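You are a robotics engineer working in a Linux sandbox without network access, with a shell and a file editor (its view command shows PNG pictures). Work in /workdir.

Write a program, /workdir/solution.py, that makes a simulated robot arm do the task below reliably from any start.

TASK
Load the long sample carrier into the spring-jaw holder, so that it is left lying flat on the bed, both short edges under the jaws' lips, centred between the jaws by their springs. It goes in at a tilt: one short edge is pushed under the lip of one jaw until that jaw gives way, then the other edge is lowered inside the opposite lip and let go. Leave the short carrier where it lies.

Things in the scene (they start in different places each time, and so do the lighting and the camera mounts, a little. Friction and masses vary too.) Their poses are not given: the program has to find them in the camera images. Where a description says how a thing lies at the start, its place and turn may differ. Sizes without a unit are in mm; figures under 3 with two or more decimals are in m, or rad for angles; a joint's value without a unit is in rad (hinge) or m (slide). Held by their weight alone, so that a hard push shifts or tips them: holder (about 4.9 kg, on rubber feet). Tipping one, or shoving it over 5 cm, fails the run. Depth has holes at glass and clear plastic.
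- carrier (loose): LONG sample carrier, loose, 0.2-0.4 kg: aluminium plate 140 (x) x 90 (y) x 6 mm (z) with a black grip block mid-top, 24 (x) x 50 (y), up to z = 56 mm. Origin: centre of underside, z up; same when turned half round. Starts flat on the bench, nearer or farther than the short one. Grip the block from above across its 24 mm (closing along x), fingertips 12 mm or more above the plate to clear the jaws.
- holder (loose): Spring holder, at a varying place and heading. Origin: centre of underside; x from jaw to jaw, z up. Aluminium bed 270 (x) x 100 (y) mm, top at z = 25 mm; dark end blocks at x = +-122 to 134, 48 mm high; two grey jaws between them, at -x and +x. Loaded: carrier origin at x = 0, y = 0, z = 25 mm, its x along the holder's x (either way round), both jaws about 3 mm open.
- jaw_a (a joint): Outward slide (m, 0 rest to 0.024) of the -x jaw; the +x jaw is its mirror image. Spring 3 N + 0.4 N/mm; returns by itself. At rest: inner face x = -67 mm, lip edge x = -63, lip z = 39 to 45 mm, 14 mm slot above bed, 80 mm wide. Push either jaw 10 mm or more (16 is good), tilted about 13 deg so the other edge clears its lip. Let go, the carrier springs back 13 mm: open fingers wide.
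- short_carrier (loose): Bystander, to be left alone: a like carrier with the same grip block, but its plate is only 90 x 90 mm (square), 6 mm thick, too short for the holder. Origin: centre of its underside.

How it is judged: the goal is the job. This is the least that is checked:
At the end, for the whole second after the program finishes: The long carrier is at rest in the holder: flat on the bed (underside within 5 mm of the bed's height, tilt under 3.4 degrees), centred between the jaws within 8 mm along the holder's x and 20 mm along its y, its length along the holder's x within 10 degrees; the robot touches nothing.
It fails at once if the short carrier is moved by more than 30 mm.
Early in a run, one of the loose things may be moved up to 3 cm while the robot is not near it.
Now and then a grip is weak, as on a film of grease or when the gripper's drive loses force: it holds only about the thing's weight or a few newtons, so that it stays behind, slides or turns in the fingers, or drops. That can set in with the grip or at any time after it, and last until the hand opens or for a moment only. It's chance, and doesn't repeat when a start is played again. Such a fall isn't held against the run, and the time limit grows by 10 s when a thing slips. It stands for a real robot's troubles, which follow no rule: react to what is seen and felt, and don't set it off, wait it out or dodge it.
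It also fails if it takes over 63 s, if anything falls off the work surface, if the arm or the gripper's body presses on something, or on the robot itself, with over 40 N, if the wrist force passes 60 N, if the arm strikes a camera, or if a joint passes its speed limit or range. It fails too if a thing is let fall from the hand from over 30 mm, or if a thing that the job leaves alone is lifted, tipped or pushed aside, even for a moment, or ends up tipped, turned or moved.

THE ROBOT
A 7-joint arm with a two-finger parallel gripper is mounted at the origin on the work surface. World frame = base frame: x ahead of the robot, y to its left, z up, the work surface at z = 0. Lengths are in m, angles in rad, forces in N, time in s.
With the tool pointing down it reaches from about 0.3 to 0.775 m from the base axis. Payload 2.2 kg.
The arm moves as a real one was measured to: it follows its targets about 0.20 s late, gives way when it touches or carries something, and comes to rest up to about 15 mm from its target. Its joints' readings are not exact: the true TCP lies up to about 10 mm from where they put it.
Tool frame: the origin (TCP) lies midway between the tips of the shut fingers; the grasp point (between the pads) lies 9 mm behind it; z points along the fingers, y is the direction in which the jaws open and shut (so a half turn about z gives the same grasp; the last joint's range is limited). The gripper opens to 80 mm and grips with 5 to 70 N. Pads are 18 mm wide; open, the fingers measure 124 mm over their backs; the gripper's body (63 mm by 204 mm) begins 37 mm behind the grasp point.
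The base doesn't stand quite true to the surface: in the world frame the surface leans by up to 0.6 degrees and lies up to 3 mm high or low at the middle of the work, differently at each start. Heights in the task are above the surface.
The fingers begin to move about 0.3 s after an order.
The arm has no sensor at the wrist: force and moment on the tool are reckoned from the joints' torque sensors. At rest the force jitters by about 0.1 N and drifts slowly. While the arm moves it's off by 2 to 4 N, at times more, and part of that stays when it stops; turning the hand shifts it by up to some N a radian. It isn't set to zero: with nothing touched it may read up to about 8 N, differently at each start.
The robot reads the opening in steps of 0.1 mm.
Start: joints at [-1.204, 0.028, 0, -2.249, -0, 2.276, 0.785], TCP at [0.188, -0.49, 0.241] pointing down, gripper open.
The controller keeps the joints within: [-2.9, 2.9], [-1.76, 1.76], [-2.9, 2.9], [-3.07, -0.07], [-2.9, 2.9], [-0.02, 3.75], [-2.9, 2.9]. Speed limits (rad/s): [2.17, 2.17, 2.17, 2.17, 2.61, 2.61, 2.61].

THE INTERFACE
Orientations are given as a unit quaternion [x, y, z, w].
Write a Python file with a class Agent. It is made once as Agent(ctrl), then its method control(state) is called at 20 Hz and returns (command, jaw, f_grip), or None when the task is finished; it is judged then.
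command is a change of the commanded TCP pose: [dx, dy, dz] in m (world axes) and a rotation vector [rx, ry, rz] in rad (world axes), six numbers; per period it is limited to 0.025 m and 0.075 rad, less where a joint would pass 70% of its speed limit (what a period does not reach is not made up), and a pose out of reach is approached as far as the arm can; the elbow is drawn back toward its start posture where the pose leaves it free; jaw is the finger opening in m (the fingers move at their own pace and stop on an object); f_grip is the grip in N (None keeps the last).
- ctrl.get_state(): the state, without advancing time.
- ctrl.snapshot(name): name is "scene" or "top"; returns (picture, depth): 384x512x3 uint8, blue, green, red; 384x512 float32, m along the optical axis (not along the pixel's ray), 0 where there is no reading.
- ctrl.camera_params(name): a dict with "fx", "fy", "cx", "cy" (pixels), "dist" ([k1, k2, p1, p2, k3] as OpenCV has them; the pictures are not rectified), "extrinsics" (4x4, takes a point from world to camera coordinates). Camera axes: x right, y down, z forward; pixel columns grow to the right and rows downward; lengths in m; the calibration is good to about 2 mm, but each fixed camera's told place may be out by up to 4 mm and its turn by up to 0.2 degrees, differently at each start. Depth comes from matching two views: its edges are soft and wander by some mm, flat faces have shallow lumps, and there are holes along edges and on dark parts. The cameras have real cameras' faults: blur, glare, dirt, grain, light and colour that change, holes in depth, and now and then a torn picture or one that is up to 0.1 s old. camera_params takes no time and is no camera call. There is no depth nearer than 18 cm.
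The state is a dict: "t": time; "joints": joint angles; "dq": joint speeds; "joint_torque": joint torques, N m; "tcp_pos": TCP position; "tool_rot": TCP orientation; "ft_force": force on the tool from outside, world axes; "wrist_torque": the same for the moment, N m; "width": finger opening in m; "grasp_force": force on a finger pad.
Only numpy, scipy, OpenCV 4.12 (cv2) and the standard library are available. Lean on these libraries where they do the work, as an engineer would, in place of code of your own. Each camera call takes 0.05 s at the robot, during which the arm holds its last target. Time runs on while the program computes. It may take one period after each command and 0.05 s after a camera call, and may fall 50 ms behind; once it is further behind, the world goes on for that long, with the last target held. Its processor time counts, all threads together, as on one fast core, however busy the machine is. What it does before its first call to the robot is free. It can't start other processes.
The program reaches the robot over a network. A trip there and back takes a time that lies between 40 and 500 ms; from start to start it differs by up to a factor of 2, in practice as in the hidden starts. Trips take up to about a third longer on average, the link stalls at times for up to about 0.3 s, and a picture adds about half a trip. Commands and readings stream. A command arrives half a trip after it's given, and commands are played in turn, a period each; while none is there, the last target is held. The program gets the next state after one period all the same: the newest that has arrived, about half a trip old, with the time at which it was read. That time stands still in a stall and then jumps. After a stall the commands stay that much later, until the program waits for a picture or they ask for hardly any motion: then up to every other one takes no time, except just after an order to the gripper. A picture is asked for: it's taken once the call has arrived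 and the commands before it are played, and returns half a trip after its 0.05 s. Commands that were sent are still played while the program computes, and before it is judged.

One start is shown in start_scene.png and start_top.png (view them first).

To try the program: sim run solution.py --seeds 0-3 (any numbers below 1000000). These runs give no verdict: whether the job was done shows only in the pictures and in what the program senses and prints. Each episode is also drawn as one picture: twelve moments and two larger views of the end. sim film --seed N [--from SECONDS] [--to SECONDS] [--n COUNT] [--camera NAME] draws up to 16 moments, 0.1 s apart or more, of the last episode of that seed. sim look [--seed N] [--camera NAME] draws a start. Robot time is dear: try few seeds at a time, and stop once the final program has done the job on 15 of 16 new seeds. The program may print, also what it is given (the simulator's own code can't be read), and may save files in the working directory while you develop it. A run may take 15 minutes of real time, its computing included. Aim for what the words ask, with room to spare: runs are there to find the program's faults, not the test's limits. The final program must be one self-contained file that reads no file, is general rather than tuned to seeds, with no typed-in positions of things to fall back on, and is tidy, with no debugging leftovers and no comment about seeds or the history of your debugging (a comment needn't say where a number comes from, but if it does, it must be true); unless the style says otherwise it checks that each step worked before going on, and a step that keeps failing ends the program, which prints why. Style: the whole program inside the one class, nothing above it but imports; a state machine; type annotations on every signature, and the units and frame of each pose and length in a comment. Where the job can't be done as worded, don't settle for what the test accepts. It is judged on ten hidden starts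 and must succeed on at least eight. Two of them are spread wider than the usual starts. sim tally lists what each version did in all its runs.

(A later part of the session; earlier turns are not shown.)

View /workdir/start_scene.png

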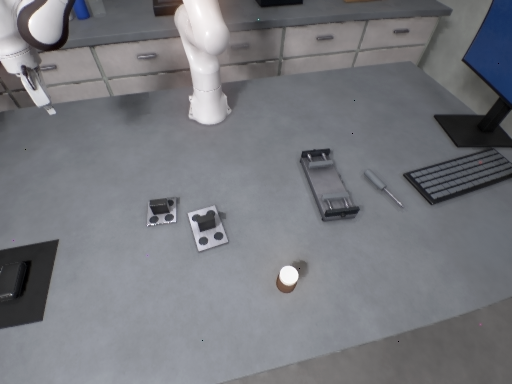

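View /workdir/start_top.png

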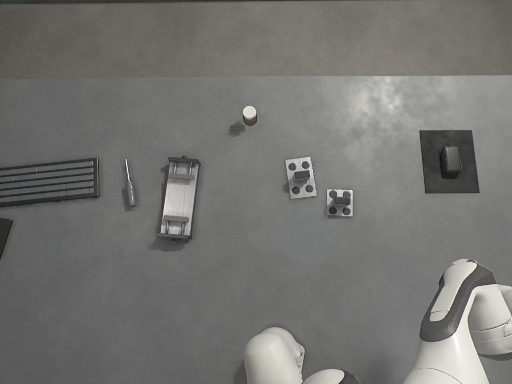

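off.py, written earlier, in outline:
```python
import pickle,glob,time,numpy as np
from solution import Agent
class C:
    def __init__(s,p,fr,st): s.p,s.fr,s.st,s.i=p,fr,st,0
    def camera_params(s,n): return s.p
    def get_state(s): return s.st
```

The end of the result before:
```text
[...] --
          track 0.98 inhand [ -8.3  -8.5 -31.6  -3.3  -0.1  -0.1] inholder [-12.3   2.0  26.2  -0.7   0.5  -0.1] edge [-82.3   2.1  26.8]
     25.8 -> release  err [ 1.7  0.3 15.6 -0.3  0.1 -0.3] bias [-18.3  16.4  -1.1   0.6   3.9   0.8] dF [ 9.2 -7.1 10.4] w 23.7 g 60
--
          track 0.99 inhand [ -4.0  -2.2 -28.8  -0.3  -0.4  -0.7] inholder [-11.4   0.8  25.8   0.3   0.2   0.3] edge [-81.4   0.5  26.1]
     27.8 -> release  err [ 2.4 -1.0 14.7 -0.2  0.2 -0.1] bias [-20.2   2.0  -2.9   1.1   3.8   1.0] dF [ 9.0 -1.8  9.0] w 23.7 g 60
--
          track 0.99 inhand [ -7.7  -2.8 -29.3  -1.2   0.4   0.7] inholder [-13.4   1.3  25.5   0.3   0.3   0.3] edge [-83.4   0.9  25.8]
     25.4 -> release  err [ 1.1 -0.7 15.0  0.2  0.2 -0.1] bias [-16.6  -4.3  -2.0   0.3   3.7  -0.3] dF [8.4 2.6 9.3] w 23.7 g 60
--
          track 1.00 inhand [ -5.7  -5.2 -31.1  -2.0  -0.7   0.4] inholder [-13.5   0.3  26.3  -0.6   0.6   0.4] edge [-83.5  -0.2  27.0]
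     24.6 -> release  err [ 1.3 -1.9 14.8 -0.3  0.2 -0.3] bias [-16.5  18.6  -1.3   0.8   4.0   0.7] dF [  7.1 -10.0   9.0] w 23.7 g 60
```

```bash
cd /workdir; cat > fault.txt <<'E'

Logged=Agent
class Agent(Logged):
    n=0;left=0;fired=False;weak=False
    def control(s,st):
        state,delay,ticks,mode=FAULT
        if s.left>0 or (s.weak and mode=='grease'):
            if s.left>0 or st['width']>.015: st=dict(st,width=.0237,grasp_force=60.)
        r=super().control(st)
        if r is None: return r
        if s.state==state and not s.fired:
            s.n+=1
            if s.n>delay: s.fired=True;s.left=ticks+12 if ticks else 0;s.weak=mode!='open';print('   FAULT',FAULT,st['t'])
        if r[1]>.05: s.weak=False;s.left=0
        if s.left>0:
            s.left-=1
            if s.left>=12: return r[0],.027,r[2]
        return (r[0],r[1],5.) if s.weak else r
E
mk(){ (cat solution.py wrap.txt; echo "FAULT=$2"; cat fault.txt) > f_$1.py; sim run f_$1.py --seeds $3 > f_$1.txt 2>&1; }
declare -f mk > mk.sh
mk a "('lift',0,16,'open')" 11; mk b "('carry',14,6,'open')" 12; mk c "('carry',45,6,'open')" 13; mk d "('push',30,14,'open')" 14;  mk e "('carry',5,0,'grease')" 15
cut -c1-170 f_[a-e].txt | sed 's/ err .* dF/ dF/'
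```

```text
seed 11: ran (43.37 s, 2.02 s of it while the program computed)
  peaks (forces smoothed over 0.04 s; joint_speed as a share of its limit): {'wrist_N': 13.21, 'joint_speed': 0.36}
  printed:
    /workdir/data/r_1799215311821550.pkl
      0.0 -> survey   dF [0.0 0.0 0.0] w 80.5 g 0
          found True [ 466.0 -201.4   -0.4    0.1   -0.4   -5.3] holder [598.2  89.2   0.0   0.0   0.0 -25.3]
      0.4 -> approach dF [ 0.1 -0.0  0.0] w 80.1 g 0
      6.4 -> grasp    dF [1.1 4.6 1.0] w 79.9 g 0
     10.8 -> lift     dF [-0.5 -2.5 -0.8] w 23.7 g 60
       FAULT ('lift', 0, 16, 'open') 10.8167
    12.2 s, lift: the carrier slipped out of the fingers
     12.2 -> release  dF [ 0.9 -3.0 -0.9] w 11.3 g 0
     15.1 -> survey   dF [ 0.7 -1.6  0.9] w 79.9 g 0
          found True [ 469.4 -222.3   -0.1   -0.0   -0.4   -7.2] holder [598.2  89.2   0.0   0.0   0.0 -25.3]
     15.6 -> approach dF [ 0.5 -1.1  0.8] w 79.9 g 0
     18.2 -> grasp    dF [-0.8 -0.3 -0.3] w 79.9 g 0
     21.4 -> lift     dF [-0.8  1.8  1.0] w 23.7 g 60
          track 0.98 inhand [ -6.9   0.7 -30.6   1.1   0.8  -0.2] inholder [  13.1 -339.7   81.1    0.8    0.2   17.9] edge [ -53.5 -361.2   81.4]
     23.2 -> carry    dF [ 1.4 -0.8 -3.8] w 23.7 g 60
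          track 0.99 inhand [ -7.8  -6.4 -28.1  -1.1   0.4   0.3] inholder [ 20.0  -6.2  86.6  -2.3 -14.4  -0.0] edge [-47.8  -6.2  69.2]
     27.1 -> lower    dF [-0.6 -0.3 -2.7] w 23.7 g 60
          track 0.99 inhand [ -8.4  -6.6 -28.0  -1.4   0.7  -1.1] inholder [ 20.0  -0.5  41.8   0.2 -13.8  -1.6] edge [-48.0   1.4  25.1]
     29.7 -> push     dF [-0.5 -0.5  1.6] w 23.7 g 60
          track 0.99 inhand [ -6.7  -7.3 -27.4  -1.5   0.1  -0.4] inholder [-14.3  -1.3  43.4   0.1 -15.1   0.4] edge [-81.8  -1.8  25.2]
     34.0 -> flatten  dF [11.6 -3.6  0.0] w 23.7 g 60
          track 1.00 inhand [-11.2  -4.8 -28.2  -2.4   0.4   1.4] inholder [-17.0   2.5  26.1  -1.2   0.4   1.7] edge [-87.0   0.4  26.6]
     37.5 -> release  dF [ 7.1 -8.5  9.8] w 23.7 g 60
     40.5 -> survey   dF [ 0.8 -0.2  0.7] w 79.9 g 0
          found True [598.7  91.1  25.3  -0.1  -0.3 -25.4] holder [598.2  89.3   0.0   0.0   0.0 -25.3]
    Loaded: x -0.4 mm, y 1.8 mm, 0.3 mm above the bed, tilt 0.3 deg, turn -0.1 deg
     41.1 -> done     dF [ 1.9 -0.9  1.2] w 79.9 g 0
seed 11 drawn, picture: /workdir/pics/film_23_11.png
1 run
seed 12: ran (51.2 s, 1.89 s of it while the program computed)
  peaks (forces smoothed over 0.04 s; joint_speed as a share of its limit): {'wrist_N': 12.78, 'joint_speed': 0.36}
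  printed:
    /workdir/data/r_1799215347447124.pkl
      0.0 -> survey   dF [0.0 0.0 0.0] w 80.5 g 0
          found True [ 633.9 -210.2   -0.3   -0.4    0.0   -6.8] holder [564.1 291.8   0.0   0.0   0.0 -17.5]
      0.3 -> approach dF [-0.4 -0.1 -0.2] w 80.4 g 0
    6.4 s, approach: the hand did not get above the carrier
      6.4 -> release  dF [ 2.1 -0.6  0.0] w 79.9 g 0
      8.8 -> survey   dF [-1.7 -0.6  0.4] w 79.9 g 0
          found True [ 653.7 -201.4   -0.4   -0.3    0.1   -6.6] holder [564.2 291.7   0.0   0.0   0.0 -17.4]
      9.4 -> approach dF [ 0.1 -1.3  1.3] w 79.9 g 0
     12.4 -> grasp    dF [-1.0 -0.6  0.4] w 79.9 g 0
     15.9 -> lift     dF [-2.2  1.0  0.1] w 23.7 g 60
          track 0.94 inhand [ -2.3   0.7 -30.5   0.0  -0.0   0.3] inholder [ 235.0 -444.5   79.2   -0.6   -0.3   11.2] edge [ 166.3 -458.1   78.8]
     17.7 -> carry    dF [ 0.7 -0.9 -4.1] w 23.7 g 60
       FAULT ('carry', 14, 6, 'open') 18.55
    19.4 s, carry: the carrier slipped out of the fingers
     19.4 -> release  dF [ 0.0 -0.8  1.3] w 11.3 g 0
     22.3 -> survey   dF [ 1.0 -1.4 -2.1] w 79.9 g 0
          found True [ 639.9 -102.8   -0.3   -0.1   -0.1  -12.9] holder [564.1 292.0   0.0   0.0   0.0 -17.4]
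     22.7 -> approach dF [ 1.4 -1.6 -0.8] w 79.9 g 0
     25.8 -> grasp    dF [-0.3  0.1 -0.2] w 79.9 g 0
     29.2 -> lift     dF [-1.2 -0.6  1.0] w 23.7 g 60
          track 0.98 inhand [ -5.3   0.1 -32.7   1.5   0.2  -0.2] inholder [ 189.7 -353.5   78.0    1.6   -0.2    4.1] edge [ 119.9 -358.5   77.7]
     31.0 -> carry    dF [ 1.2 -0.3 -5.5] w 23.7 g 60
          track 0.98 inhand [ -5.4  -6.3 -27.3  -1.2   0.4   0.3] inholder [ 21.9  -3.7  88.8  -3.2 -14.3   0.7] edge [-46.0  -4.6  71.5]
     36.3 -> lower    dF [ 0.0 -1.1 -3.1] w 23.7 g 60
          track 0.97 inhand [ -6.1  -6.7 -27.2  -1.5   0.2  -0.6] inholder [ 20.0  -1.6  42.2   0.2 -14.4  -1.7] edge [-47.8   0.3  24.8]
     38.7 -> push     dF [ 0.3 -0.3  0.9] w 23.7 g 60
          track 0.98 inhand [ -4.3  -7.3 -26.2  -0.9   0.4  -0.5] inholder [-13.7   0.1  43.8   1.1 -14.3   0.1] edge [-81.5   0.0  26.5]
     42.4 -> flatten  dF [10.4  0.1 -0.3] w 23.7 g 60
          track 0.98 inhand [ -3.2  -5.4 -27.1  -0.2   0.7   0.3] inholder [-12.2   1.6  25.3   0.4   0.5   0.7] edge [-82.2   0.7  25.9]
     45.8 -> release  dF [ 7.8 -9.2  8.7] w 23.7 g 60
     48.7 -> survey   dF [-1.8 -0.3  1.9] w 79.9 g 0
          found True [562.9 293.9  24.8   0.1   0.1 -17.3] holder [564.2 291.8   0.0   0.0   0.0 -17.5]
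    Loaded: x -1.8 mm, y 1.6 mm, -0.2 mm above the bed, tilt 0.1 deg, turn 0.2 deg
     49.2 -> done     dF [-1.3  0.9  1.8] w 79.9 g 0
seed 12 drawn, picture: /workdir/pics/film_24_12.png
1 run
seed 13: ran (45.76 s, 2.11 s of it while the program computed)
  peaks (forces smoothed over 0.04 s; joint_speed as a share of its limit): {'wrist_N': 12.81, 'joint_speed': 0.3}
  printed:
    /workdir/data/r_1799215388209875.pkl
      0.0 -> survey   dF [0.0 0.0 0.0] w 80.5 g 0
          found True [712.1 -12.9   0.1   0.0   0.3 -28.4] holder [609.3 327.9   0.0   0.0   0.0 -12.9]
      0.3 -> approach dF [0.1 0.1 0.1] w 80.4 g 0
      5.8 -> grasp    dF [ 4.4 -1.7  0.8] w 79.9 g 0
     10.5 -> lift     dF [-0.8  0.1 -1.6] w 23.7 g 60
          track 0.96 inhand [ -9.2  -1.1 -31.1  -0.5  -0.3  -0.1] inholder [ 149.2 -291.6  107.4   -0.4   -0.4  -15.4] edge [  81.7 -273.0  106.9]
     12.6 -> carry    dF [ 1.3 -0.6 -4.8] w 23.7 g 60
       FAULT ('carry', 45, 6, 'open') 15.15
    16.2 s, carry: the carrier slipped out of the fingers
     16.2 -> release  dF [-0.8  1.4 -0.1] w 13.7 g 0
     19.2 -> survey   dF [ 1.0  0.2 -0.2] w 79.9 g 0
          found True [637.5 304.7  37.0   0.2  -9.4 -12.5] holder [623.7 307.7   0.0   0.0   0.0 -13.0]
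     19.8 -> approach dF [ 2.9  0.0 -0.2] w 79.9 g 0
     22.5 -> grasp    dF [ 1.5 -0.7  1.2] w 79.9 g 0
     27.2 -> lift     dF [-0.9  1.4 -0.5] w 23.7 g 60
          track 0.97 inhand [ -8.3  -0.2 -28.4  -0.4   0.5  -0.1] inholder [ 7.3  2.1 89.4  0.2 -9.2 -0.1] edge [-61.8   2.3  78.1]
     28.6 -> carry    dF [ 0.3  1.7 -3.5] w 23.7 g 60
          track 0.98 inhand [-10.6  -0.8 -27.2  -0.5   0.7  -0.6] inholder [ 15.5  -2.4  90.4  -0.6 -13.3  -0.3] edge [-52.6  -2.0  74.3]
     29.7 -> lower    dF [-1.0  1.1 -4.4] w 23.7 g 60
          track 0.99 inhand [ -9.1  -2.5 -26.7  -0.2   1.2   0.1] inholder [ 22.5  -1.1  43.4  -0.0 -13.7   1.0] edge [-45.5  -2.3  26.9]
     32.5 -> push     dF [-0.1 -0.7  1.8] w 23.7 g 60
          track 0.98 inhand [ -8.9  -2.8 -26.3  -0.4   0.8   0.0] inholder [-15.7  -1.2  43.8  -0.0 -15.0   0.1] edge [-83.3  -1.3  25.7]
     37.0 -> flatten  dF [11.5 -1.0  1.6] w 23.7 g 60
          track 1.00 inhand [ -6.3  -0.6 -27.9  -0.7   1.0  -0.1] inholder [-11.0   1.5  25.3  -0.7   0.6   0.0] edge [-81.0   1.5  25.9]
     40.5 -> release  dF [ 7.7 -7.4  8.1] w 23.7 g 60
     43.5 -> survey   dF [-2.1 -0.7  0.1] w 79.9 g 0
          found True [623.0 308.6  25.2  -0.3   0.4 -13.2] holder [623.3 307.6   0.0   0.0   0.0 -12.8]
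    Loaded: x -0.5 mm, y 0.9 mm, 0.2 mm above the bed, tilt 0.5 deg, turn -0.4 deg
     43.9 -> done     dF [-1.6 -0.2  1.5] w 79.9 g 0
seed 13 drawn, picture: /workdir/pics/film_25_13.png
1 run
seed 14: ran (31.54 s, 1.82 s of it while the program computed)
  peaks (forces smoothed over 0.04 s; joint_speed as a share of its limit): {'wrist_N': 11.43, 'joint_speed': 0.34}
  printed:
    /workdir/data/r_1799215427459307.pkl
      0.0 -> survey   dF [0.0 0.0 0.0] w 80.5 g 0
          found True [ 504.9 -281.3   -0.1   -0.3   -0.1  -18.2] holder [670.7  86.8   0.0   0.0   0.0  19.5]
      0.3 -> approach dF [ 0.2 -0.0 -0.0] w 80.5 g 0
      5.4 -> grasp    dF [ 0.3  1.5 -1.0] w 79.9 g 0
      8.6 -> lift     dF [-2.0  0.6  2.0] w 23.7 g 60
          track 0.95 inhand [ -6.2   0.4 -30.6  -0.1  -0.2  -0.2] inholder [-269.1 -300.8   85.7   -0.7   -0.5  -37.7] edge [-324.4 -258.0   85.0]
     10.4 -> carry    dF [ 0.6 -1.2 -4.0] w 23.7 g 60
          track 0.97 inhand [ -7.4   1.7 -28.7   0.2  -0.4  -0.1] inholder [ 19.5   0.2  92.7  -0.0 -14.0   0.3] edge [-48.4  -0.2  75.7]
     14.8 -> lower    dF [-0.9 -0.5 -2.3] w 23.7 g 60
          track 0.99 inhand [ -7.7   1.5 -28.5   0.2  -0.2  -0.2] inholder [ 20.6  -0.9  42.5  -0.2 -13.7   0.1] edge [-47.4  -1.0  25.9]
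     17.4 -> push     dF [0.7 0.3 1.2] w 23.7 g 60
       FAULT ('push', 30, 14, 'open') 19.125
          track 0.96 inhand [ -4.1   1.4 -28.4   0.4  -5.4  -0.5] inholder [-14.7   0.2  48.8   0.2 -19.3  -0.2] edge [-80.8   0.4  25.7]
     22.1 -> flatten  dF [12.3  3.6  4.1] w 24.8 g 57
          track 0.98 inhand [ -1.6   3.5 -30.2   0.6  -5.5  -0.3] inholder [-11.3   1.6  25.5   0.2   0.1   0.1] edge [-81.3   1.4  25.5]
     26.1 -> release  dF [ 6.1  0.7 10.6] w 24.8 g 57
     29.2 -> survey   dF [ 0.7 -0.8  1.0] w 79.9 g 0
          found True [655.0  92.1  25.2   0.3  -0.3  19.5] holder [656.4  91.6   0.0   0.0   0.0  19.4]
    Loaded: x -1.1 mm, y 0.9 mm, 0.2 mm above the bed, tilt 0.4 deg, turn 0.1 deg
     29.6 -> done     dF [-0.1 -0.7  2.7] w 79.9 g 0
seed 14 drawn, picture: /workdir/pics/film_26_14.png
1 run
seed 15: ran (69.85 s, 3.07 s of it while the program computed)
  peaks (forces smoothed over 0.04 s; joint_speed as a share of its limit): {'wrist_N': 12.71, 'joint_speed': 0.39}
  printed:
    /workdir/data/r_1799215455577694.pkl
      0.0 -> survey   dF [0.0 0.0 0.0] w 80.5 g 0
          found True [ 525.6 -139.4   -0.4    0.0   -0.5   -2.7] holder [589.8 151.0   0.0   0.0   0.0 -24.7]
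      0.4 -> approach dF [ 0.0  0.0 -0.2] w 80.4 g 0
      6.4 -> grasp    dF [-2.7 -1.1  0.8] w 79.9 g 0
    9.6 s, grasp: the fingers did not get down beside the block
      9.6 -> release  dF [-1.3 -1.0 -1.6] w 79.9 g 0
     12.3 -> survey   dF [ 0.1 -1.8  0.6] w 79.9 g 0
          found True [ 513.6 -163.1   -0.6   -0.0   -0.5   -2.4] holder [589.6 151.0   0.0   0.0   0.0 -24.8]
     12.8 -> approach dF [ 1.9 -2.0  0.6] w 79.9 g 0
     15.6 -> grasp    dF [-0.7 -1.3  1.4] w 79.9 g 0
     18.7 -> lift     dF [-0.7  1.8  0.9] w 23.7 g 60
          track 0.93 inhand [ -6.2   1.2 -30.4  -0.2   1.0  -0.6] inholder [  59.8 -318.7   80.0   -0.5    0.3   22.0] edge [  -5.2 -344.9   80.4]
     20.5 -> carry    dF [ 2.6 -0.6 -3.6] w 23.7 g 60
       FAULT ('carry', 5, 0, 'grease') 21.0
          track 0.95 inhand [ -7.5  -5.5 -31.0  -0.9   1.1  -0.8] inholder [ 20.9  -5.0  83.0  -0.4 -14.0  -0.7] edge [-47.0  -4.1  66.1]
     24.3 -> lower    dF [-0.7  1.4 -3.1] w 23.9 g 5
          track 0.97 inhand [ -7.1  -5.7 -31.1  -1.3   1.2  -1.4] inholder [ 21.6  -0.6  42.9  -0.6 -14.2  -0.1] edge [-46.2  -0.4  25.8]
     26.8 -> push     dF [ 1.7 -0.5  1.4] w 23.9 g 5
          track 0.95 inhand [ -1.6  -5.8 -31.5  -0.2  -5.8  -2.1] inholder [-12.1  -1.4  51.4   1.3 -21.2  -1.1] edge [-77.3  -0.1  26.1]
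    31.7 s, push: the carrier has slipped
     31.7 -> set_down dF [11.5 -0.5  6.9] w 26.0 g 5
     33.4 -> release  dF [-12.7  -1.3  -0.1] w 23.7 g 60
     36.1 -> survey   dF [ 0.5 -1.0 -0.5] w 79.9 g 0
          found True [595.0 150.0  35.8  -0.2  -9.5 -24.2] holder [589.9 151.1   0.0   0.0   0.0 -24.9]
     36.6 -> approach dF [ 1.6 -0.6  0.5] w 79.9 g 0
     39.0 -> grasp    dF [ 0.3 -1.6 -1.7] w 79.9 g 0
          track 1.00 inhand [ -7.2  -0.2 -29.5  -0.1   1.1  -2.1] inholder [ 2.9  0.7 36.0  0.2 -8.9 -1.9] edge [-66.3   3.0  25.1]
     42.6 -> push     dF [1.9 0.6 1.2] w 23.9 g 12
          track 0.99 inhand [ -5.4   1.8 -29.8   0.0   0.2  -2.5] inholder [-14.2   1.2  44.8   0.6 -15.4  -0.6] edge [-81.6   1.9  26.2]
    46.6 s, push: the carrier has slipped
     46.6 -> set_down dF [10.6 -3.2  4.0] w 24.2 g 12
     48.3 -> release  dF [-11.4   3.0  -1.9] w 23.9 g 12
     51.1 -> survey   dF [-0.1 -0.3  0.4] w 79.9 g 0
          found True [595.3 151.8  35.8  -0.5  -9.3 -23.4] holder [589.6 151.1   0.0   0.0   0.0 -24.7]
     51.5 -> approach dF [0.2 0.8 1.3] w 79.9 g 0
     54.2 -> grasp    dF [-1.5  0.0 -0.6] w 79.9 g 0
          track 1.00 inhand [ -7.8  -0.0 -29.2  -0.1   1.2  -1.9] inholder [ 2.4  3.0 36.2 -0.2 -8.6 -1.1] edge [-66.8   4.4  25.7]
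     57.7 -> push     dF [2.0 2.2 2.0] w 23.7 g 60
          track 0.98 inhand [ -6.0  -1.1 -28.2   0.8   1.0  -2.2] inholder [-13.9  -1.2  44.3   1.4 -15.0  -0.9] edge [-81.5  -0.1  26.2]
     61.0 -> flatten  dF [12.9 -1.6  1.1] w 23.7 g 60
          track 0.98 inhand [ -6.6   2.2 -29.4   0.8   1.2  -3.6] inholder [-14.3   3.3  25.6  -0.3   0.5  -1.2] edge [-84.3   4.8  26.2]
     64.3 -> release  dF [ 8.5 -8.0  7.4] w 23.7 g 60
     67.4 -> survey   dF [0.7 0.7 0.2] w 79.9 g 0
          found True [589.7 153.5  25.1  -0.2  -0.2 -25.4] holder [589.7 151.1   0.0   0.0   0.0 -24.9]
    Loaded: x -1.1 mm, y 2.1 mm, 0.1 mm above the bed, tilt 0.3 deg, turn -0.5 deg
     67.8 -> done     dF [1.1 0.7 1.2] w 79.9 g 0
seed 15 drawn, picture: /workdir/pics/film_27_15.png
1 run
```

```bash
cd /workdir; cat > tr.py <<'E'
from off import *
import sys
log,pics,ps=pickle.load(open(sys.argv[1],'rb'))
for i,(s,st,g,b,m) in enumerate(log):
    if float(sys.argv[2])<st['t']<float(sys.argv[3]) and i%int(sys.argv[4])==0: print('%-8s%5.2f'%(s,st['t']),g[:3]*1e3,'e',(m-g)*K,'b',b*K,st['ft_force'],'%.1f %.0f'%(st['width']*1e3,st['grasp_force']))
E
python3 tr.py data/r_1799215347447124.pkl 3.4 6.6 2; echo; python3 tr.py data/r_1799215455577694.pkl 3.4 9.8 2; echo;  python3 tr.py data/r_1799215388209875.pkl 5.5 10.6 3; python3 tr.py data/r_1799215455577694.pkl 41 43.6 2
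```

```text
approach 3.44 [ 557.2 -257.9  136.6] e [-93.4 -45.2  29.6   0.2   0.4 -31.0] b [0.0 0.0 0.0 0.0 0.0 0.0] [1.0 0.7 0.4] 79.9 0
approach 3.53 [ 572.5 -248.2  132.2] e [-89.9 -41.7  28.8   0.3   0.3 -30.0] b [0.0 0.0 0.0 0.0 0.0 0.0] [ 1.3  0.9 -0.1] 79.9 0
approach 3.64 [ 586.4 -239.5  128.3] e [-82.8 -36.8  26.6   0.3   0.2 -27.5] b [0.0 0.0 0.0 0.0 0.0 0.0] [1.0 1.1 0.1] 79.9 0
approach 3.74 [ 598.7 -231.7  124.8] e [-76.8 -33.6  24.6   0.4   0.0 -25.4] b [0.0 0.0 0.0 0.0 0.0 0.0] [ 0.4  1.7 -0.4] 79.9 0
approach 3.83 [ 609.3 -225.0  121.8] e [-71.4 -31.0  22.7   0.6  -0.2 -23.6] b [0.0 0.0 0.0 0.0 0.0 0.0] [0.9 1.7 0.6] 79.9 0
approach 3.93 [ 618.1 -219.5  119.3] e [-63.6 -27.1  20.1   0.7  -0.5 -21.1] b [0.0 0.0 0.0 0.0 0.0 0.0] [ 0.9  0.9 -0.4] 79.9 0
approach 4.03 [ 625.1 -215.1  117.3] e [-55.2 -22.6  17.1   0.7  -0.7 -18.3] b [0.0 0.0 0.0 0.0 0.0 0.0] [ 2.0  1.7 -0.8] 79.9 0
approach 4.14 [ 630.1 -212.0  115.9] e [-45.6 -16.8  13.8   0.8  -0.8 -15.1] b [0.0 0.0 0.0 0.0 0.0 0.0] [ 1.8  2.0 -0.3] 79.9 0
approach 4.23 [ 633.1 -210.1  115.0] e [-37.6 -11.8  11.3   0.8  -0.8 -12.4] b [0.0 0.0 0.0 0.0 0.0 0.0] [ 2.8  1.6 -0.2] 79.9 0
approach 4.34 [ 634.1 -209.4  114.7] e [-27.3  -5.3   8.3   0.9  -0.8  -9.0] b [ 3.4  0.1 -1.0 -0.1  0.1  1.1] [ 2.5  2.1 -0.0] 79.9 0
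approach 4.43 [ 634.1 -209.4  114.7] e [-19.3  -0.3   5.9   1.0  -0.8  -6.4] b [ 6.3 -0.1 -1.8 -0.3  0.2  2.0] [ 0.5  1.8 -0.3] 79.9 0
approach 4.54 [ 634.1 -209.4  114.7] e [-11.9   3.6   3.5   1.1  -0.9  -4.0] b [ 8.4 -0.7 -2.4 -0.4  0.4  2.7] [1.4 1.6 0.0] 79.9 0
approach 4.63 [ 634.1 -209.4  114.7] e [-7.5  5.2  1.8  1.0 -0.9 -2.5] b [ 9.7 -1.5 -2.7 -0.6  0.5  3.2] [ 1.9  2.1 -1.1] 79.9 0
approach 4.73 [ 634.1 -209.4  114.7] e [-3.6  5.8  0.4  0.8 -0.8 -1.0] b [10.5 -2.5 -2.8 -0.7  0.6  3.4] [ 1.8  2.6 -0.5] 79.9 0
approach 4.83 [ 634.1 -209.4  114.7] e [-0.2  5.5 -0.6  0.5 -0.7  0.2] b [10.6 -3.4 -2.7 -0.8  0.7  3.5] [1.1 0.9 0.0] 79.9 0
approach 4.93 [ 634.1 -209.4  114.7] e [ 2.5  4.6 -1.5  0.2 -0.6  1.1] b [10.3 -4.2 -2.6 -0.8  0.8  3.3] [1.2 2.5 0.6] 79.9 0
approach 5.04 [ 634.1 -209.4  114.7] e [ 4.8  3.2 -2.2 -0.1 -0.4  1.9] b [ 9.7 -4.7 -2.3 -0.8  0.8  3.0] [1.9 2.9 0.4] 79.9 0
approach 5.12 [ 634.1 -209.4  114.7] e [ 5.9  1.9 -2.7 -0.4 -0.3  2.3] b [ 8.7 -5.0 -1.9 -0.8  0.9  2.7] [1.9 2.5 0.1] 79.9 0
approach 5.23 [ 634.1 -209.4  114.7] e [ 6.8  0.1 -3.1 -0.8 -0.2  2.7] b [ 7.6 -5.1 -1.5 -0.7  0.9  2.2] [ 1.6  3.8 -0.0] 79.9 0
approach 5.34 [ 634.1 -209.4  114.7] e [ 7.1 -1.7 -3.3 -1.2 -0.0  2.8] b [ 6.4 -5.0 -1.0 -0.5  0.9  1.8] [ 2.3  3.3 -1.5] 79.9 0
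approach 5.43 [ 634.1 -209.4  114.7] e [ 6.9 -3.0 -3.4 -1.4  0.0  2.7] b [ 5.3 -4.6 -0.5 -0.3  0.9  1.3] [2.0 3.6 0.3] 79.9 0
approach 5.53 [ 634.1 -209.4  114.7] e [ 6.7 -3.9 -3.7 -1.5  0.1  2.5] b [ 4.1 -4.0  0.1 -0.1  0.9  0.9] [ 3.1  3.1 -0.2] 79.9 0
approach 5.63 [ 634.1 -209.4  114.7] e [ 6.3 -4.3 -4.2 -1.4  0.2  2.1] b [ 3.1 -3.3  0.7  0.2  0.9  0.5] [ 3.3  3.6 -0.3] 79.9 0
approach 5.73 [ 634.1 -209.4  114.7] e [ 5.9 -4.5 -4.8 -1.3  0.2  1.7] b [ 2.1 -2.6  1.5  0.4  0.9  0.2] [ 2.9  3.7 -1.0] 79.9 0
approach 5.83 [ 634.1 -209.4  114.7] e [ 5.6 -4.6 -5.2 -1.1  0.3  1.3] b [ 1.2 -1.8  2.3  0.6  0.9 -0.0] [3.0 2.5 0.3] 79.9 0
approach 5.94 [ 634.1 -209.4  114.7] e [ 5.4 -4.4 -5.7 -0.8  0.3  0.8] b [ 0.3 -1.1  3.2  0.7  0.8 -0.2] [3.6 3.1 0.2] 79.9 0
approach 6.04 [ 634.1 -209.4  114.7] e [ 5.3 -4.1 -6.0 -0.6  0.3  0.4] b [-0.6 -0.5  4.2  0.8  0.8 -0.2] [4.2 3.6 0.0] 79.9 0
approach 6.13 [ 634.1 -209.4  114.7] e [ 5.3 -3.7 -6.2 -0.4  0.3  0.1] b [-1.5  0.1  5.2  0.8  0.8 -0.2] [4.0 3.0 0.9] 79.9 0
approach 6.23 [ 634.1 -209.4  114.7] e [ 5.4 -3.3 -6.1 -0.2  0.3 -0.2] b [-2.3  0.7  6.2  0.9  0.8 -0.2] [2.9 1.6 0.1] 79.9 0
approach 6.34 [ 634.1 -209.4  114.7] e [ 5.7 -3.0 -5.3 -0.0  0.2 -0.4] b [-3.2  1.1  7.1  0.9  0.8 -0.2] [ 3.2  1.7 -1.0] 79.9 0
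release  6.44 [ 639.9 -212.3  109.9] e [ 0.2  0.2  0.7  0.1 -0.0 -0.1] b [-7.9  3.5 12.0  0.8  0.6  0.3] [ 3.8  1.4 -1.3] 79.9 0
release  6.53 [ 639.9 -212.3  109.9] e [ 0.5  0.4  1.8  0.1 -0.1 -0.1] b [-6.8  3.0 12.0  0.8  0.6  0.3] [ 2.6  1.3 -1.1] 79.9 0

approach 3.51 [ 462.2 -204.6  138.1] e [-47.7 -39.5  19.7   0.3   0.5 -22.7] b [0.0 0.0 0.0 0.0 0.0 0.0] [-3.1 -2.9  1.4] 79.9 0
approach 3.61 [ 474.0 -192.3  133.6] e [-47.1 -36.3  18.6   0.3   0.5 -21.5] b [0.0 0.0 0.0 0.0 0.0 0.0] [-2.9 -1.9  1.5] 79.9 0
approach 3.71 [ 484.8 -181.1  129.6] e [-45.2 -33.2  18.0   0.3   0.4 -20.1] b [0.0 0.0 0.0 0.0 0.0 0.0] [-4.2 -2.5  0.3] 79.9 0
approach 3.80 [ 494.4 -171.1  126.0] e [-43.6 -31.2  17.6   0.2   0.4 -19.0] b [0.0 0.0 0.0 0.0 0.0 0.0] [-4.1 -3.5  1.3] 79.9 0
approach 3.91 [ 502.8 -162.3  122.8] e [-39.3 -26.8  16.2   0.3   0.4 -16.9] b [0.0 0.0 0.0 0.0 0.0 0.0] [-3.7 -3.3  1.5] 79.9 0
approach 4.01 [ 509.9 -154.9  120.1] e [-35.7 -23.2  14.7   0.3   0.4 -15.0] b [0.0 0.0 0.0 0.0 0.0 0.0] [-4.7 -3.0  1.6] 79.9 0
approach 4.11 [ 515.7 -148.8  118.0] e [-31.7 -19.3  12.9   0.3   0.4 -13.1] b [0.0 0.0 0.0 0.0 0.0 0.0] [-3.4 -3.4  0.3] 79.9 0
approach 4.21 [ 520.1 -144.3  116.3] e [-27.4 -15.1  11.0   0.4   0.4 -11.0] b [0.0 0.0 0.0 0.0 0.0 0.0] [-4.4 -2.7  0.7] 79.9 0
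approach 4.31 [ 523.0 -141.2  115.2] e [-22.7 -10.6   8.9   0.4   0.4  -8.9] b [0.0 0.0 0.0 0.0 0.0 0.0] [-4.1 -3.2  0.8] 79.9 0
approach 4.41 [ 524.5 -139.7  114.6] e [-17.7  -5.6   6.8   0.5   0.4  -6.7] b [ 0.8 -0.3 -0.3 -0.0 -0.0  0.2] [-4.0 -4.4  1.2] 79.9 0
approach 4.51 [ 524.7 -139.5  114.6] e [-12.5  -0.3   4.7   0.7   0.4  -4.5] b [ 2.1 -1.0 -0.7 -0.1 -0.1  0.6] [-4.3 -4.4  1.1] 79.9 0
approach 4.61 [ 524.7 -139.5  114.6] e [-8.6  3.5  3.1  0.8  0.3 -2.8] b [ 3.3 -1.8 -1.1 -0.2 -0.1  1.0] [-4.3 -4.2  1.7] 79.9 0
approach 4.71 [ 524.7 -139.5  114.6] e [-5.8  5.1  2.0  0.8  0.3 -1.7] b [ 4.3 -2.7 -1.4 -0.3 -0.1  1.3] [-3.0 -3.1  0.6] 79.9 0
approach 4.80 [ 524.7 -139.5  114.6] e [-4.1  4.9  1.2  0.7  0.3 -1.0] b [ 5.0 -3.5 -1.6 -0.4 -0.1  1.4] [-3.3 -2.7  0.7] 79.9 0
approach 4.91 [ 524.7 -139.5  114.6] e [-2.6  3.4  0.6  0.6  0.2 -0.5] b [ 5.5 -4.1 -1.6 -0.5 -0.1  1.5] [-3.0 -2.3  1.0] 79.9 0
approach 5.01 [ 524.7 -139.5  114.6] e [-1.6  1.9  0.2  0.4  0.2 -0.1] b [ 5.7 -4.4 -1.6 -0.5 -0.1  1.5] [-3.5 -2.0  1.5] 79.9 0
approach 5.10 [ 524.7 -139.5  114.6] e [-0.8  0.8 -0.1  0.3  0.2  0.1] b [ 5.8 -4.5 -1.6 -0.6 -0.1  1.5] [-3.3 -2.8  2.3] 79.9 0
approach 5.21 [ 524.7 -139.5  114.6] e [-0.2 -0.2 -0.3  0.1  0.2  0.3] b [ 5.8 -4.5 -1.6 -0.6 -0.2  1.5] [-2.4 -2.6  1.5] 79.9 0
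approach 5.83 [ 523.8 -141.0  114.6] e [ 1.3  0.2 -0.7 -0.4  0.3  0.6] b [ 5.8 -4.3 -1.6 -0.5 -0.2  1.4] [-4.0 -2.0  1.0] 79.9 0
approach 5.93 [ 521.6 -145.3  114.5] e [ 3.5  4.4 -0.7 -0.4  0.3  0.5] b [ 5.8 -4.2 -1.5 -0.5 -0.2  1.3] [-3.8 -2.6  1.0] 79.9 0
approach 6.03 [ 518.5 -151.2  114.5] e [ 6.6 10.1 -0.7 -0.4  0.3  0.4] b [ 5.8 -4.0 -1.5 -0.4 -0.2  1.2] [-3.4 -1.9  0.9] 79.9 0
approach 6.12 [ 515.4 -157.1  114.5] e [ 9.3 14.8 -0.8 -0.5  0.4  0.3] b [ 5.8 -3.8 -1.4 -0.4 -0.3  1.1] [-3.1 -1.7  1.3] 79.9 0
approach 6.23 [ 513.1 -161.4  114.5] e [10.6 15.3 -1.0 -0.6  0.4  0.3] b [ 5.8 -3.8 -1.4 -0.4 -0.3  1.1] [-1.9 -0.8  1.3] 79.9 0
approach 6.33 [ 512.3 -163.0  114.5] e [ 9.8 11.1 -1.3 -0.8  0.4  0.4] b [ 5.3 -3.8 -1.3 -0.3 -0.3  1.0] [-1.4 -2.0 -0.1] 79.9 0
grasp    6.43 [ 512.3 -163.0  113.0] e [ 7.9  4.6 -0.1 -1.0  0.5  0.6] b [ 4.5 -3.7 -1.1 -0.1 -0.4  0.9] [-2.4 -1.5  0.8] 79.9 0
grasp    6.53 [ 512.4 -163.0  108.8] e [ 6.2 -0.7  3.9 -1.0  0.5  0.7] b [ 3.7 -3.4 -0.9  0.0 -0.4  0.8] [-2.1 -3.4  0.8] 79.9 0
grasp    6.57 [ 512.4 -163.0  102.0] e [ 5.8 -1.9 10.6 -1.0  0.5  0.7] b [ 3.2 -3.2 -0.8  0.1 -0.5  0.8] [-1.3 -1.8  0.6] 79.9 0
grasp    6.57 [ 512.5 -163.0   93.2] e [ 5.7 -1.9 19.4 -1.0  0.5  0.7] b [ 3.2 -3.2 -0.8  0.1 -0.5  0.8] [-1.3 -1.8  0.6] 79.9 0
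grasp    6.83 [ 512.6 -163.0   83.0] e [ 4.7 -4.7 29.2 -0.7  0.4  0.6] b [ 3.2 -3.2 -0.8  0.1 -0.5  0.8] [-1.9 -1.2  1.1] 79.9 0
grasp    6.93 [ 512.7 -163.0   72.0] e [ 4.5 -4.5 39.9 -0.7  0.4  0.6] b [ 3.2 -3.2 -0.8  0.1 -0.5  0.8] [-1.7 -1.6  1.7] 79.9 0
grasp    7.03 [ 512.8 -163.0   61.0] e [ 4.4 -4.3 50.4 -0.6  0.3  0.6] b [ 3.2 -3.2 -0.8  0.1 -0.5  0.8] [-1.2 -2.5  2.2] 79.9 0
grasp    7.13 [ 512.8 -163.0   50.7] e [ 3.9 -4.1 58.2 -0.6  0.2  0.5] b [ 3.2 -3.2 -0.8  0.1 -0.5  0.8] [-2.5 -3.6  2.6] 79.9 0
grasp    7.23 [ 512.9 -163.0   41.9] e [ 3.2 -3.8 61.4 -0.6  0.1  0.5] b [ 3.2 -3.2 -0.8  0.1 -0.5  0.8] [-2.5 -3.4  2.8] 79.9 0
grasp    7.33 [ 513.0 -163.0   35.2] e [ 2.5 -3.4 59.8 -0.5  0.1  0.5] b [ 3.2 -3.2 -0.8  0.1 -0.5  0.8] [-2.9 -2.8  2.5] 79.9 0
grasp    7.43 [ 513.0 -163.0   30.9] e [ 1.9 -2.9 53.6 -0.4  0.1  0.5] b [ 3.2 -3.2 -0.8  0.1 -0.5  0.8] [-2.5 -2.7  2.4] 79.9 0
grasp    7.53 [ 513.0 -163.0   29.5] e [ 1.1 -2.4 44.6 -0.3  0.1  0.5] b [ 3.1 -3.1 -3.6  0.1 -0.5  0.7] [-2.7 -3.1  2.4] 79.9 0
grasp    7.63 [ 513.0 -163.0   29.5] e [-0.2 -1.7 32.1 -0.1  0.1  0.5] b [ 3.1 -2.8 -8.5  0.1 -0.5  0.7] [-2.0 -2.4  2.3] 79.9 0
grasp    7.73 [ 513.0 -163.0   29.5] e [-1.6 -1.0 21.5 -0.0  0.1  0.5] b [  3.3  -2.7 -12.3   0.1  -0.5   0.6] [-3.2 -2.9  1.2] 79.9 0
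grasp    7.83 [ 513.0 -163.0   29.5] e [-3.0 -0.5 12.6  0.0  0.2  0.5] b [  3.7  -2.7 -14.9   0.1  -0.5   0.6] [-2.0 -3.6  2.1] 79.9 0
grasp    7.92 [ 513.0 -163.0   29.5] e [-3.6 -0.2  6.4  0.0  0.2  0.5] b [  4.2  -2.7 -16.1   0.1  -0.5   0.5] [-2.7 -3.3  2.2] 79.9 0
grasp    8.03 [ 513.0 -163.0   29.5] e [-3.5 -0.2  1.5  0.0  0.2  0.5] b [  4.8  -2.7 -16.5   0.1  -0.5   0.5] [-3.0 -3.2  1.9] 79.9 0
grasp    8.13 [ 513.0 -163.0   29.5] e [-3.2 -0.3 -2.3 -0.0  0.2  0.5] b [  5.3  -2.7 -16.3   0.1  -0.5   0.4] [-1.6 -3.1  3.0] 79.9 0
grasp    8.23 [ 513.0 -163.0   29.5] e [-3.0 -0.2 -6.1 -0.1  0.2  0.5] b [  5.7  -2.7 -15.5   0.1  -0.5   0.3] [-2.3 -3.2  2.7] 79.9 0
grasp    8.33 [ 513.0 -163.0   29.5] e [-2.8 -0.2 -9.7 -0.1  0.2  0.6] b [  6.1  -2.7 -14.0   0.1  -0.5   0.3] [-2.0 -3.8  1.4] 79.9 0
grasp    8.43 [ 513.0 -163.0   29.5] e [ -2.4  -0.2 -12.4  -0.1   0.2   0.5] b [  6.5  -2.7 -12.0   0.1  -0.5   0.2] [-3.1 -3.9  2.0] 79.9 0
grasp    8.53 [ 513.0 -163.0   29.5] e [ -1.7  -0.2 -14.0  -0.1   0.2   0.4] b [ 6.7 -2.7 -9.6  0.1 -0.5  0.2] [-2.6 -3.3  2.4] 79.9 0
grasp    8.63 [ 513.0 -163.0   29.5] e [ -0.8  -0.3 -14.5  -0.1   0.2   0.3] b [ 6.8 -2.7 -7.1  0.1 -0.5  0.1] [-2.9 -2.8  1.8] 79.9 0
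grasp    8.73 [ 513.0 -163.0   29.5] e [  0.1  -0.4 -14.2  -0.1   0.1   0.3] b [ 6.8 -2.7 -4.6  0.1 -0.5  0.1] [-3.3 -2.4  1.2] 79.9 0
grasp    8.83 [ 513.0 -163.0   29.5] e [  1.1  -0.5 -13.7  -0.1   0.0   0.2] b [ 6.8 -2.7 -2.2  0.1 -0.5  0.1] [-3.5 -2.7  1.5] 79.9 0
grasp    8.93 [ 513.0 -163.0   29.5] e [  2.2  -0.5 -13.2  -0.1  -0.1   0.1] b [ 6.5 -2.7  0.1  0.1 -0.5  0.1] [-3.7 -3.4  0.3] 79.9 0
grasp    9.03 [ 513.0 -163.0   29.5] e [  3.2  -0.7 -12.6  -0.1  -0.2  -0.0] b [ 6.1 -2.6  2.3  0.1 -0.5  0.1] [-3.7 -3.0  0.9] 79.9 0
grasp    9.13 [ 513.0 -163.0   29.5] e [  4.2  -0.9 -12.0  -0.1  -0.3  -0.1] b [ 5.5 -2.6  4.4  0.1 -0.5  0.1] [-3.7 -2.9  0.5] 79.9 0
grasp    9.23 [ 513.0 -163.0   29.5] e [  5.2  -1.2 -11.5  -0.1  -0.4  -0.1] b [ 4.7 -2.5  6.4  0.1 -0.4  0.1] [-3.3 -3.0  0.8] 79.9 0
grasp    9.33 [ 513.0 -163.0   29.5] e [  6.0  -1.4 -10.7  -0.1  -0.5  -0.1] b [ 3.7 -2.3  8.2  0.1 -0.4  0.1] [-4.0 -2.6 -0.3] 79.9 0
grasp    9.43 [ 513.0 -163.0   29.5] e [ 6.8 -1.7 -9.2 -0.2 -0.7 -0.1] b [ 2.6 -2.1  9.9  0.1 -0.3  0.1] [-3.5 -2.7  0.4] 79.9 0
grasp    9.53 [ 513.0 -163.0   29.5] e [ 7.8 -2.1 -7.2 -0.2 -0.8 -0.1] b [ 1.3 -1.8 11.2  0.1 -0.2  0.1] [-2.6 -2.4 -0.0] 79.9 0
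release  9.63 [ 521.4 -165.3   23.3] e [ 0.5 -0.2  1.1 -0.0 -0.1 -0.0] b [-6.2  0.5 17.3  0.3  0.8  0.2] [-3.5 -3.1 -1.0] 79.9 0
release  9.73 [ 521.4 -165.3   23.3] e [ 1.0 -0.6  3.1 -0.1 -0.1 -0.0] b [-5.3  0.4 17.3  0.3  0.8  0.2] [-3.9 -2.8 -0.3] 79.9 0

grasp    6.12 [712.6 -13.2 111.9] e [ 2.8 -1.3  1.6 -0.5 -0.4  0.4] b [ 4.5 -0.1  0.3 -0.1  0.8  0.7] [2.4 2.2 1.5] 79.9 0
grasp    6.25 [712.5 -13.2 102.7] e [ 2.8 -1.4 10.7 -0.4 -0.4  0.4] b [3.8 0.1 0.7 0.0 0.8 0.7] [2.1 2.4 2.1] 79.9 0
grasp    6.42 [712.5 -13.2  88.9] e [ 2.3 -1.7 23.0 -0.4 -0.2  0.3] b [3.6 0.2 0.8 0.0 0.8 0.7] [3.0 1.9 3.2] 79.9 0
grasp    6.56 [712.4 -13.1  72.6] e [ 0.5 -1.5 33.6 -0.6  0.3  0.2] b [3.6 0.2 0.8 0.0 0.8 0.7] [4.0 1.5 2.7] 79.9 0
grasp    6.72 [712.3 -13.1  56.4] e [-1.9 -1.2 37.3 -0.9  0.8  0.2] b [3.6 0.2 0.8 0.0 0.8 0.7] [3.3 1.2 2.2] 79.9 0
grasp    6.78 [712.3 -13.0  42.6] e [-2.4 -1.1 44.2 -1.0  0.9  0.2] b [3.6 0.2 0.8 0.0 0.8 0.7] [3.2 0.6 2.3] 79.9 0
grasp    7.01 [712.2 -13.0  33.4] e [-4.4 -0.9 28.4 -1.0  1.1  0.3] b [3.6 0.2 0.8 0.0 0.8 0.7] [4.1 1.0 1.9] 79.9 0
grasp    7.16 [712.2 -13.0  30.1] e [-4.4 -0.9 23.4 -1.0  1.1  0.3] b [ 4.0  0.2 -0.2  0.1  0.8  0.6] [3.4 1.6 2.2] 79.9 0
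grasp    7.32 [712.2 -13.0  30.1] e [-4.1 -1.1 15.4 -0.9  1.1  0.2] b [ 5.0  0.4 -3.4  0.3  0.5  0.6] [2.7 1.3 2.0] 79.9 0
grasp    7.47 [712.2 -13.0  30.1] e [-4.4 -1.0  6.4 -0.9  1.1  0.3] b [ 6.0  0.5 -5.7  0.5  0.2  0.6] [4.1 1.6 2.7] 79.9 0
grasp    7.61 [712.2 -13.0  30.1] e [-3.7 -0.8  0.8 -0.8  1.0  0.2] b [ 7.0  0.6 -6.2  0.7 -0.0  0.6] [2.9 1.2 2.1] 79.9 0
grasp    7.77 [712.2 -13.0  30.1] e [-2.3 -0.6 -2.4 -0.6  0.8  0.2] b [ 7.6  0.7 -6.0  0.9 -0.2  0.6] [3.1 0.8 2.3] 79.9 0
grasp    7.92 [712.2 -13.0  30.1] e [-1.0 -0.5 -4.1 -0.4  0.5  0.2] b [ 7.9  0.7 -5.1  0.9 -0.3  0.6] [2.0 1.2 2.2] 79.9 0
grasp    8.06 [712.2 -13.0  30.1] e [ 0.1 -0.4 -4.7 -0.2  0.3  0.2] b [ 7.9  0.7 -4.0  1.0 -0.4  0.5] [1.9 1.1 2.3] 79.9 0
grasp    8.21 [712.2 -13.0  30.1] e [ 1.0 -0.3 -4.6 -0.1  0.1  0.2] b [ 7.8  0.7 -2.9  1.0 -0.4  0.5] [1.7 1.3 2.2] 79.9 0
grasp    8.36 [712.2 -13.0  30.1] e [ 1.6 -0.3 -4.3  0.0  0.0  0.2] b [ 7.6  0.7 -1.9  1.0 -0.4  0.5] [2.7 1.9 1.3] 79.9 0
grasp    8.51 [712.2 -13.0  30.1] e [ 2.1 -0.3 -4.1  0.1 -0.0  0.2] b [ 7.2  0.7 -0.9  1.0 -0.4  0.5] [3.0 1.6 1.4] 79.9 0
grasp    8.67 [712.2 -13.0  30.1] e [ 2.5 -0.2 -3.8  0.1 -0.1  0.2] b [ 6.7  0.7  0.0  1.0 -0.4  0.5] [2.7 1.0 1.1] 79.9 0
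grasp    8.82 [712.2 -13.0  30.1] e [ 2.7 -0.2 -3.6  0.1 -0.1  0.2] b [ 6.1  0.7  0.9  1.0 -0.4  0.5] [2.4 0.5 1.4] 79.9 0
grasp    8.95 [712.2 -13.0  30.1] e [ 2.9 -0.2 -3.5  0.1 -0.1  0.2] b [ 5.5  0.7  1.7  1.0 -0.4  0.5] [2.3 0.8 1.3] 79.9 0
grasp    9.11 [712.2 -13.0  30.1] e [ 2.9 -0.2 -3.5  0.2 -0.1  0.2] b [ 4.8  0.7  2.5  1.0 -0.4  0.5] [2.2 1.2 1.3] 79.9 0
grasp    9.27 [712.2 -13.0  30.1] e [ 3.0 -0.1 -3.6  0.2 -0.1  0.2] b [ 4.2  0.7  3.3  1.0 -0.4  0.5] [2.1 0.9 1.1] 79.9 0
grasp    9.41 [712.2 -13.0  30.1] e [ 3.0 -0.1 -3.6  0.2 -0.1  0.2] b [ 3.5  0.7  4.2  1.0 -0.4  0.5] [2.1 0.7 0.6] 79.9 0
grasp    9.57 [712.2 -13.0  30.1] e [ 3.2 -0.1 -3.4  0.2 -0.2  0.2] b [ 2.8  0.7  5.0  0.9 -0.4  0.5] [2.1 0.7 0.7] 79.9 0
grasp    9.72 [712.2 -13.0  30.1] e [ 3.4 -0.1 -2.8  0.2 -0.2  0.2] b [ 2.0  0.7  5.7  0.9 -0.4  0.5] [3.0 0.9 1.2] 79.9 0
grasp    9.86 [712.2 -13.0  30.1] e [ 3.8 -0.1 -1.9  0.2 -0.3  0.2] b [ 1.2  0.7  6.1  0.9 -0.4  0.5] [2.7 1.7 0.8] 70.7 0
grasp   10.02 [712.2 -13.0  30.1] e [ 4.2 -0.1 -0.9  0.3 -0.3  0.2] b [ 0.2  0.7  6.3  0.9 -0.3  0.5] [2.6 1.0 0.6] 55.2 0
grasp   10.16 [712.2 -13.0  30.1] e [ 4.5 -0.1 -0.3  0.3 -0.4  0.2] b [-0.8  0.7  6.4  0.9 -0.3  0.5] [2.1 1.4 0.0] 41.0 0
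grasp   10.32 [712.2 -13.0  30.1] e [ 4.7 -0.3  0.1  0.3 -0.4  0.2] b [-2.0  0.7  6.4  0.8 -0.2  0.5] [ 2.7  2.1 -0.9] 25.2 0
grasp   10.47 [712.2 -13.0  30.1] e [ 4.7 -0.4  0.2  0.3 -0.4  0.2] b [-3.1  0.7  6.4  0.8 -0.1  0.5] [ 2.1  1.9 -0.1] 23.7 60
grasp   41.07 [590.5 152.1  65.4] e [ 1.5  0.7  0.2  0.0 -0.0 -0.2] b [ 7.4  1.3 -1.1 -0.0 -1.1 -0.4] [-2.4 -2.5  0.8] 79.9 0
grasp   41.16 [590.5 152.1  65.4] e [ 1.5  0.6  0.2  0.0 -0.0 -0.2] b [ 7.2  1.3 -1.1 -0.0 -1.1 -0.4] [-2.7 -2.4  1.2] 79.9 0
grasp   41.27 [590.5 152.1  65.4] e [ 1.6  0.4  0.2  0.0 -0.1 -0.2] b [ 7.1  1.3 -1.1 -0.0 -1.1 -0.4] [-2.9 -2.2  1.0] 79.9 0
grasp   41.37 [590.5 152.1  65.4] e [ 1.6  0.2  0.2 -0.0 -0.1 -0.2] b [ 6.9  1.3 -1.1 -0.0 -1.1 -0.4] [-2.6 -2.3  1.4] 79.9 0
grasp   41.47 [590.5 152.1  65.4] e [ 1.7  0.1  0.3 -0.0 -0.1 -0.2] b [ 6.7  1.3 -1.1 -0.0 -1.1 -0.4] [-3.0 -2.1  1.3] 79.8 0
grasp   41.57 [590.5 152.1  65.4] e [ 1.7  0.0  0.3 -0.0 -0.1 -0.2] b [ 6.5  1.3 -1.1 -0.0 -1.1 -0.4] [-3.0 -2.0  1.4] 73.1 0
grasp   41.67 [590.5 152.1  65.4] e [ 1.7 -0.0  0.3 -0.0 -0.1 -0.3] b [ 6.3  1.3 -1.1 -0.0 -1.1 -0.4] [-2.9 -2.0  1.4] 63.4 0
grasp   41.77 [590.5 152.1  65.4] e [ 1.7 -0.1  0.3 -0.0 -0.1 -0.2] b [ 6.1  1.3 -1.1 -0.0 -1.1 -0.4] [-3.0 -1.9  1.2] 53.5 0
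grasp   41.87 [590.5 152.1  65.4] e [ 1.7 -0.0  0.3 -0.0 -0.1 -0.2] b [ 5.9  1.3 -1.1 -0.0 -1.1 -0.4] [-2.8 -1.8  1.1] 43.5 0
grasp   41.97 [590.5 152.1  65.4] e [ 1.7  0.0  0.3 -0.1 -0.1 -0.2] b [ 5.7  1.3 -1.1 -0.0 -1.1 -0.4] [-2.0 -2.7  0.7] 33.5 1
grasp   42.07 [590.5 152.1  65.4] e [ 3.4 -1.1  1.0  0.1 -0.4 -0.3] b [ 5.3  1.4 -1.2 -0.0 -1.1 -0.3] [-3.1 -1.7 -0.9] 23.7 43
grasp   42.17 [590.5 152.1  65.4] e [ 4.2 -2.2  0.9  0.1 -0.5 -0.4] b [ 4.6  1.6 -1.3 -0.0 -1.0 -0.3] [-1.7 -1.6  1.3] 23.7 60
push    42.81 [590.0 152.3  65.6] e [ 4.7 -2.3  0.7  0.1 -0.3 -0.4] b [ 3.9  1.9 -1.3 -0.0 -1.0 -0.2] [-1.1 -2.5  0.7] 23.9 12
push    42.92 [588.7 152.8  66.2] e [ 6.0 -2.8  0.0  0.1  0.1 -0.6] b [ 3.2  2.2 -1.4 -0.0 -0.9 -0.2] [-1.0 -2.6  0.8] 23.9 12
push    43.02 [586.7 153.6  67.2] e [ 8.0 -3.6 -0.9  0.2  0.8 -0.7] b [ 2.6  2.5 -1.5 -0.0 -0.8 -0.2] [-0.8 -2.7  0.6] 23.9 12
push    43.12 [584.2 154.7  68.4] e [10.5 -4.6 -2.0  0.2  1.6 -0.9] b [ 1.8  2.8 -1.5 -0.0 -0.8 -0.1] [-1.0 -3.1  0.3] 23.9 12
push    43.21 [581.5 155.8  69.7] e [13.4 -5.2 -3.2  0.2  2.3 -1.1] b [ 0.9  3.1 -1.5 -0.0 -0.8 -0.1] [-1.4 -4.0  0.6] 23.9 12
push    43.32 [578.9 156.9  71.0] e [16.2 -5.3 -4.3  0.2  2.7 -0.9] b [-0.4  3.4 -1.5 -0.0 -0.8 -0.1] [-1.4 -5.2  1.3] 23.9 12
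push    43.41 [576.6 157.8  72.0] e [18.6 -5.1 -5.3  0.2  2.7 -0.9] b [-2.2  3.6 -1.4 -0.0 -0.8 -0.1] [-0.8 -5.6  2.3] 24.1 12
push    43.52 [575.0 158.5  72.8] e [20.1 -3.9 -6.0  0.3  2.1 -0.8] b [-4.5  3.8 -1.0 -0.0 -0.8 -0.1] [ 0.9 -5.5  2.3] 23.9 12
```

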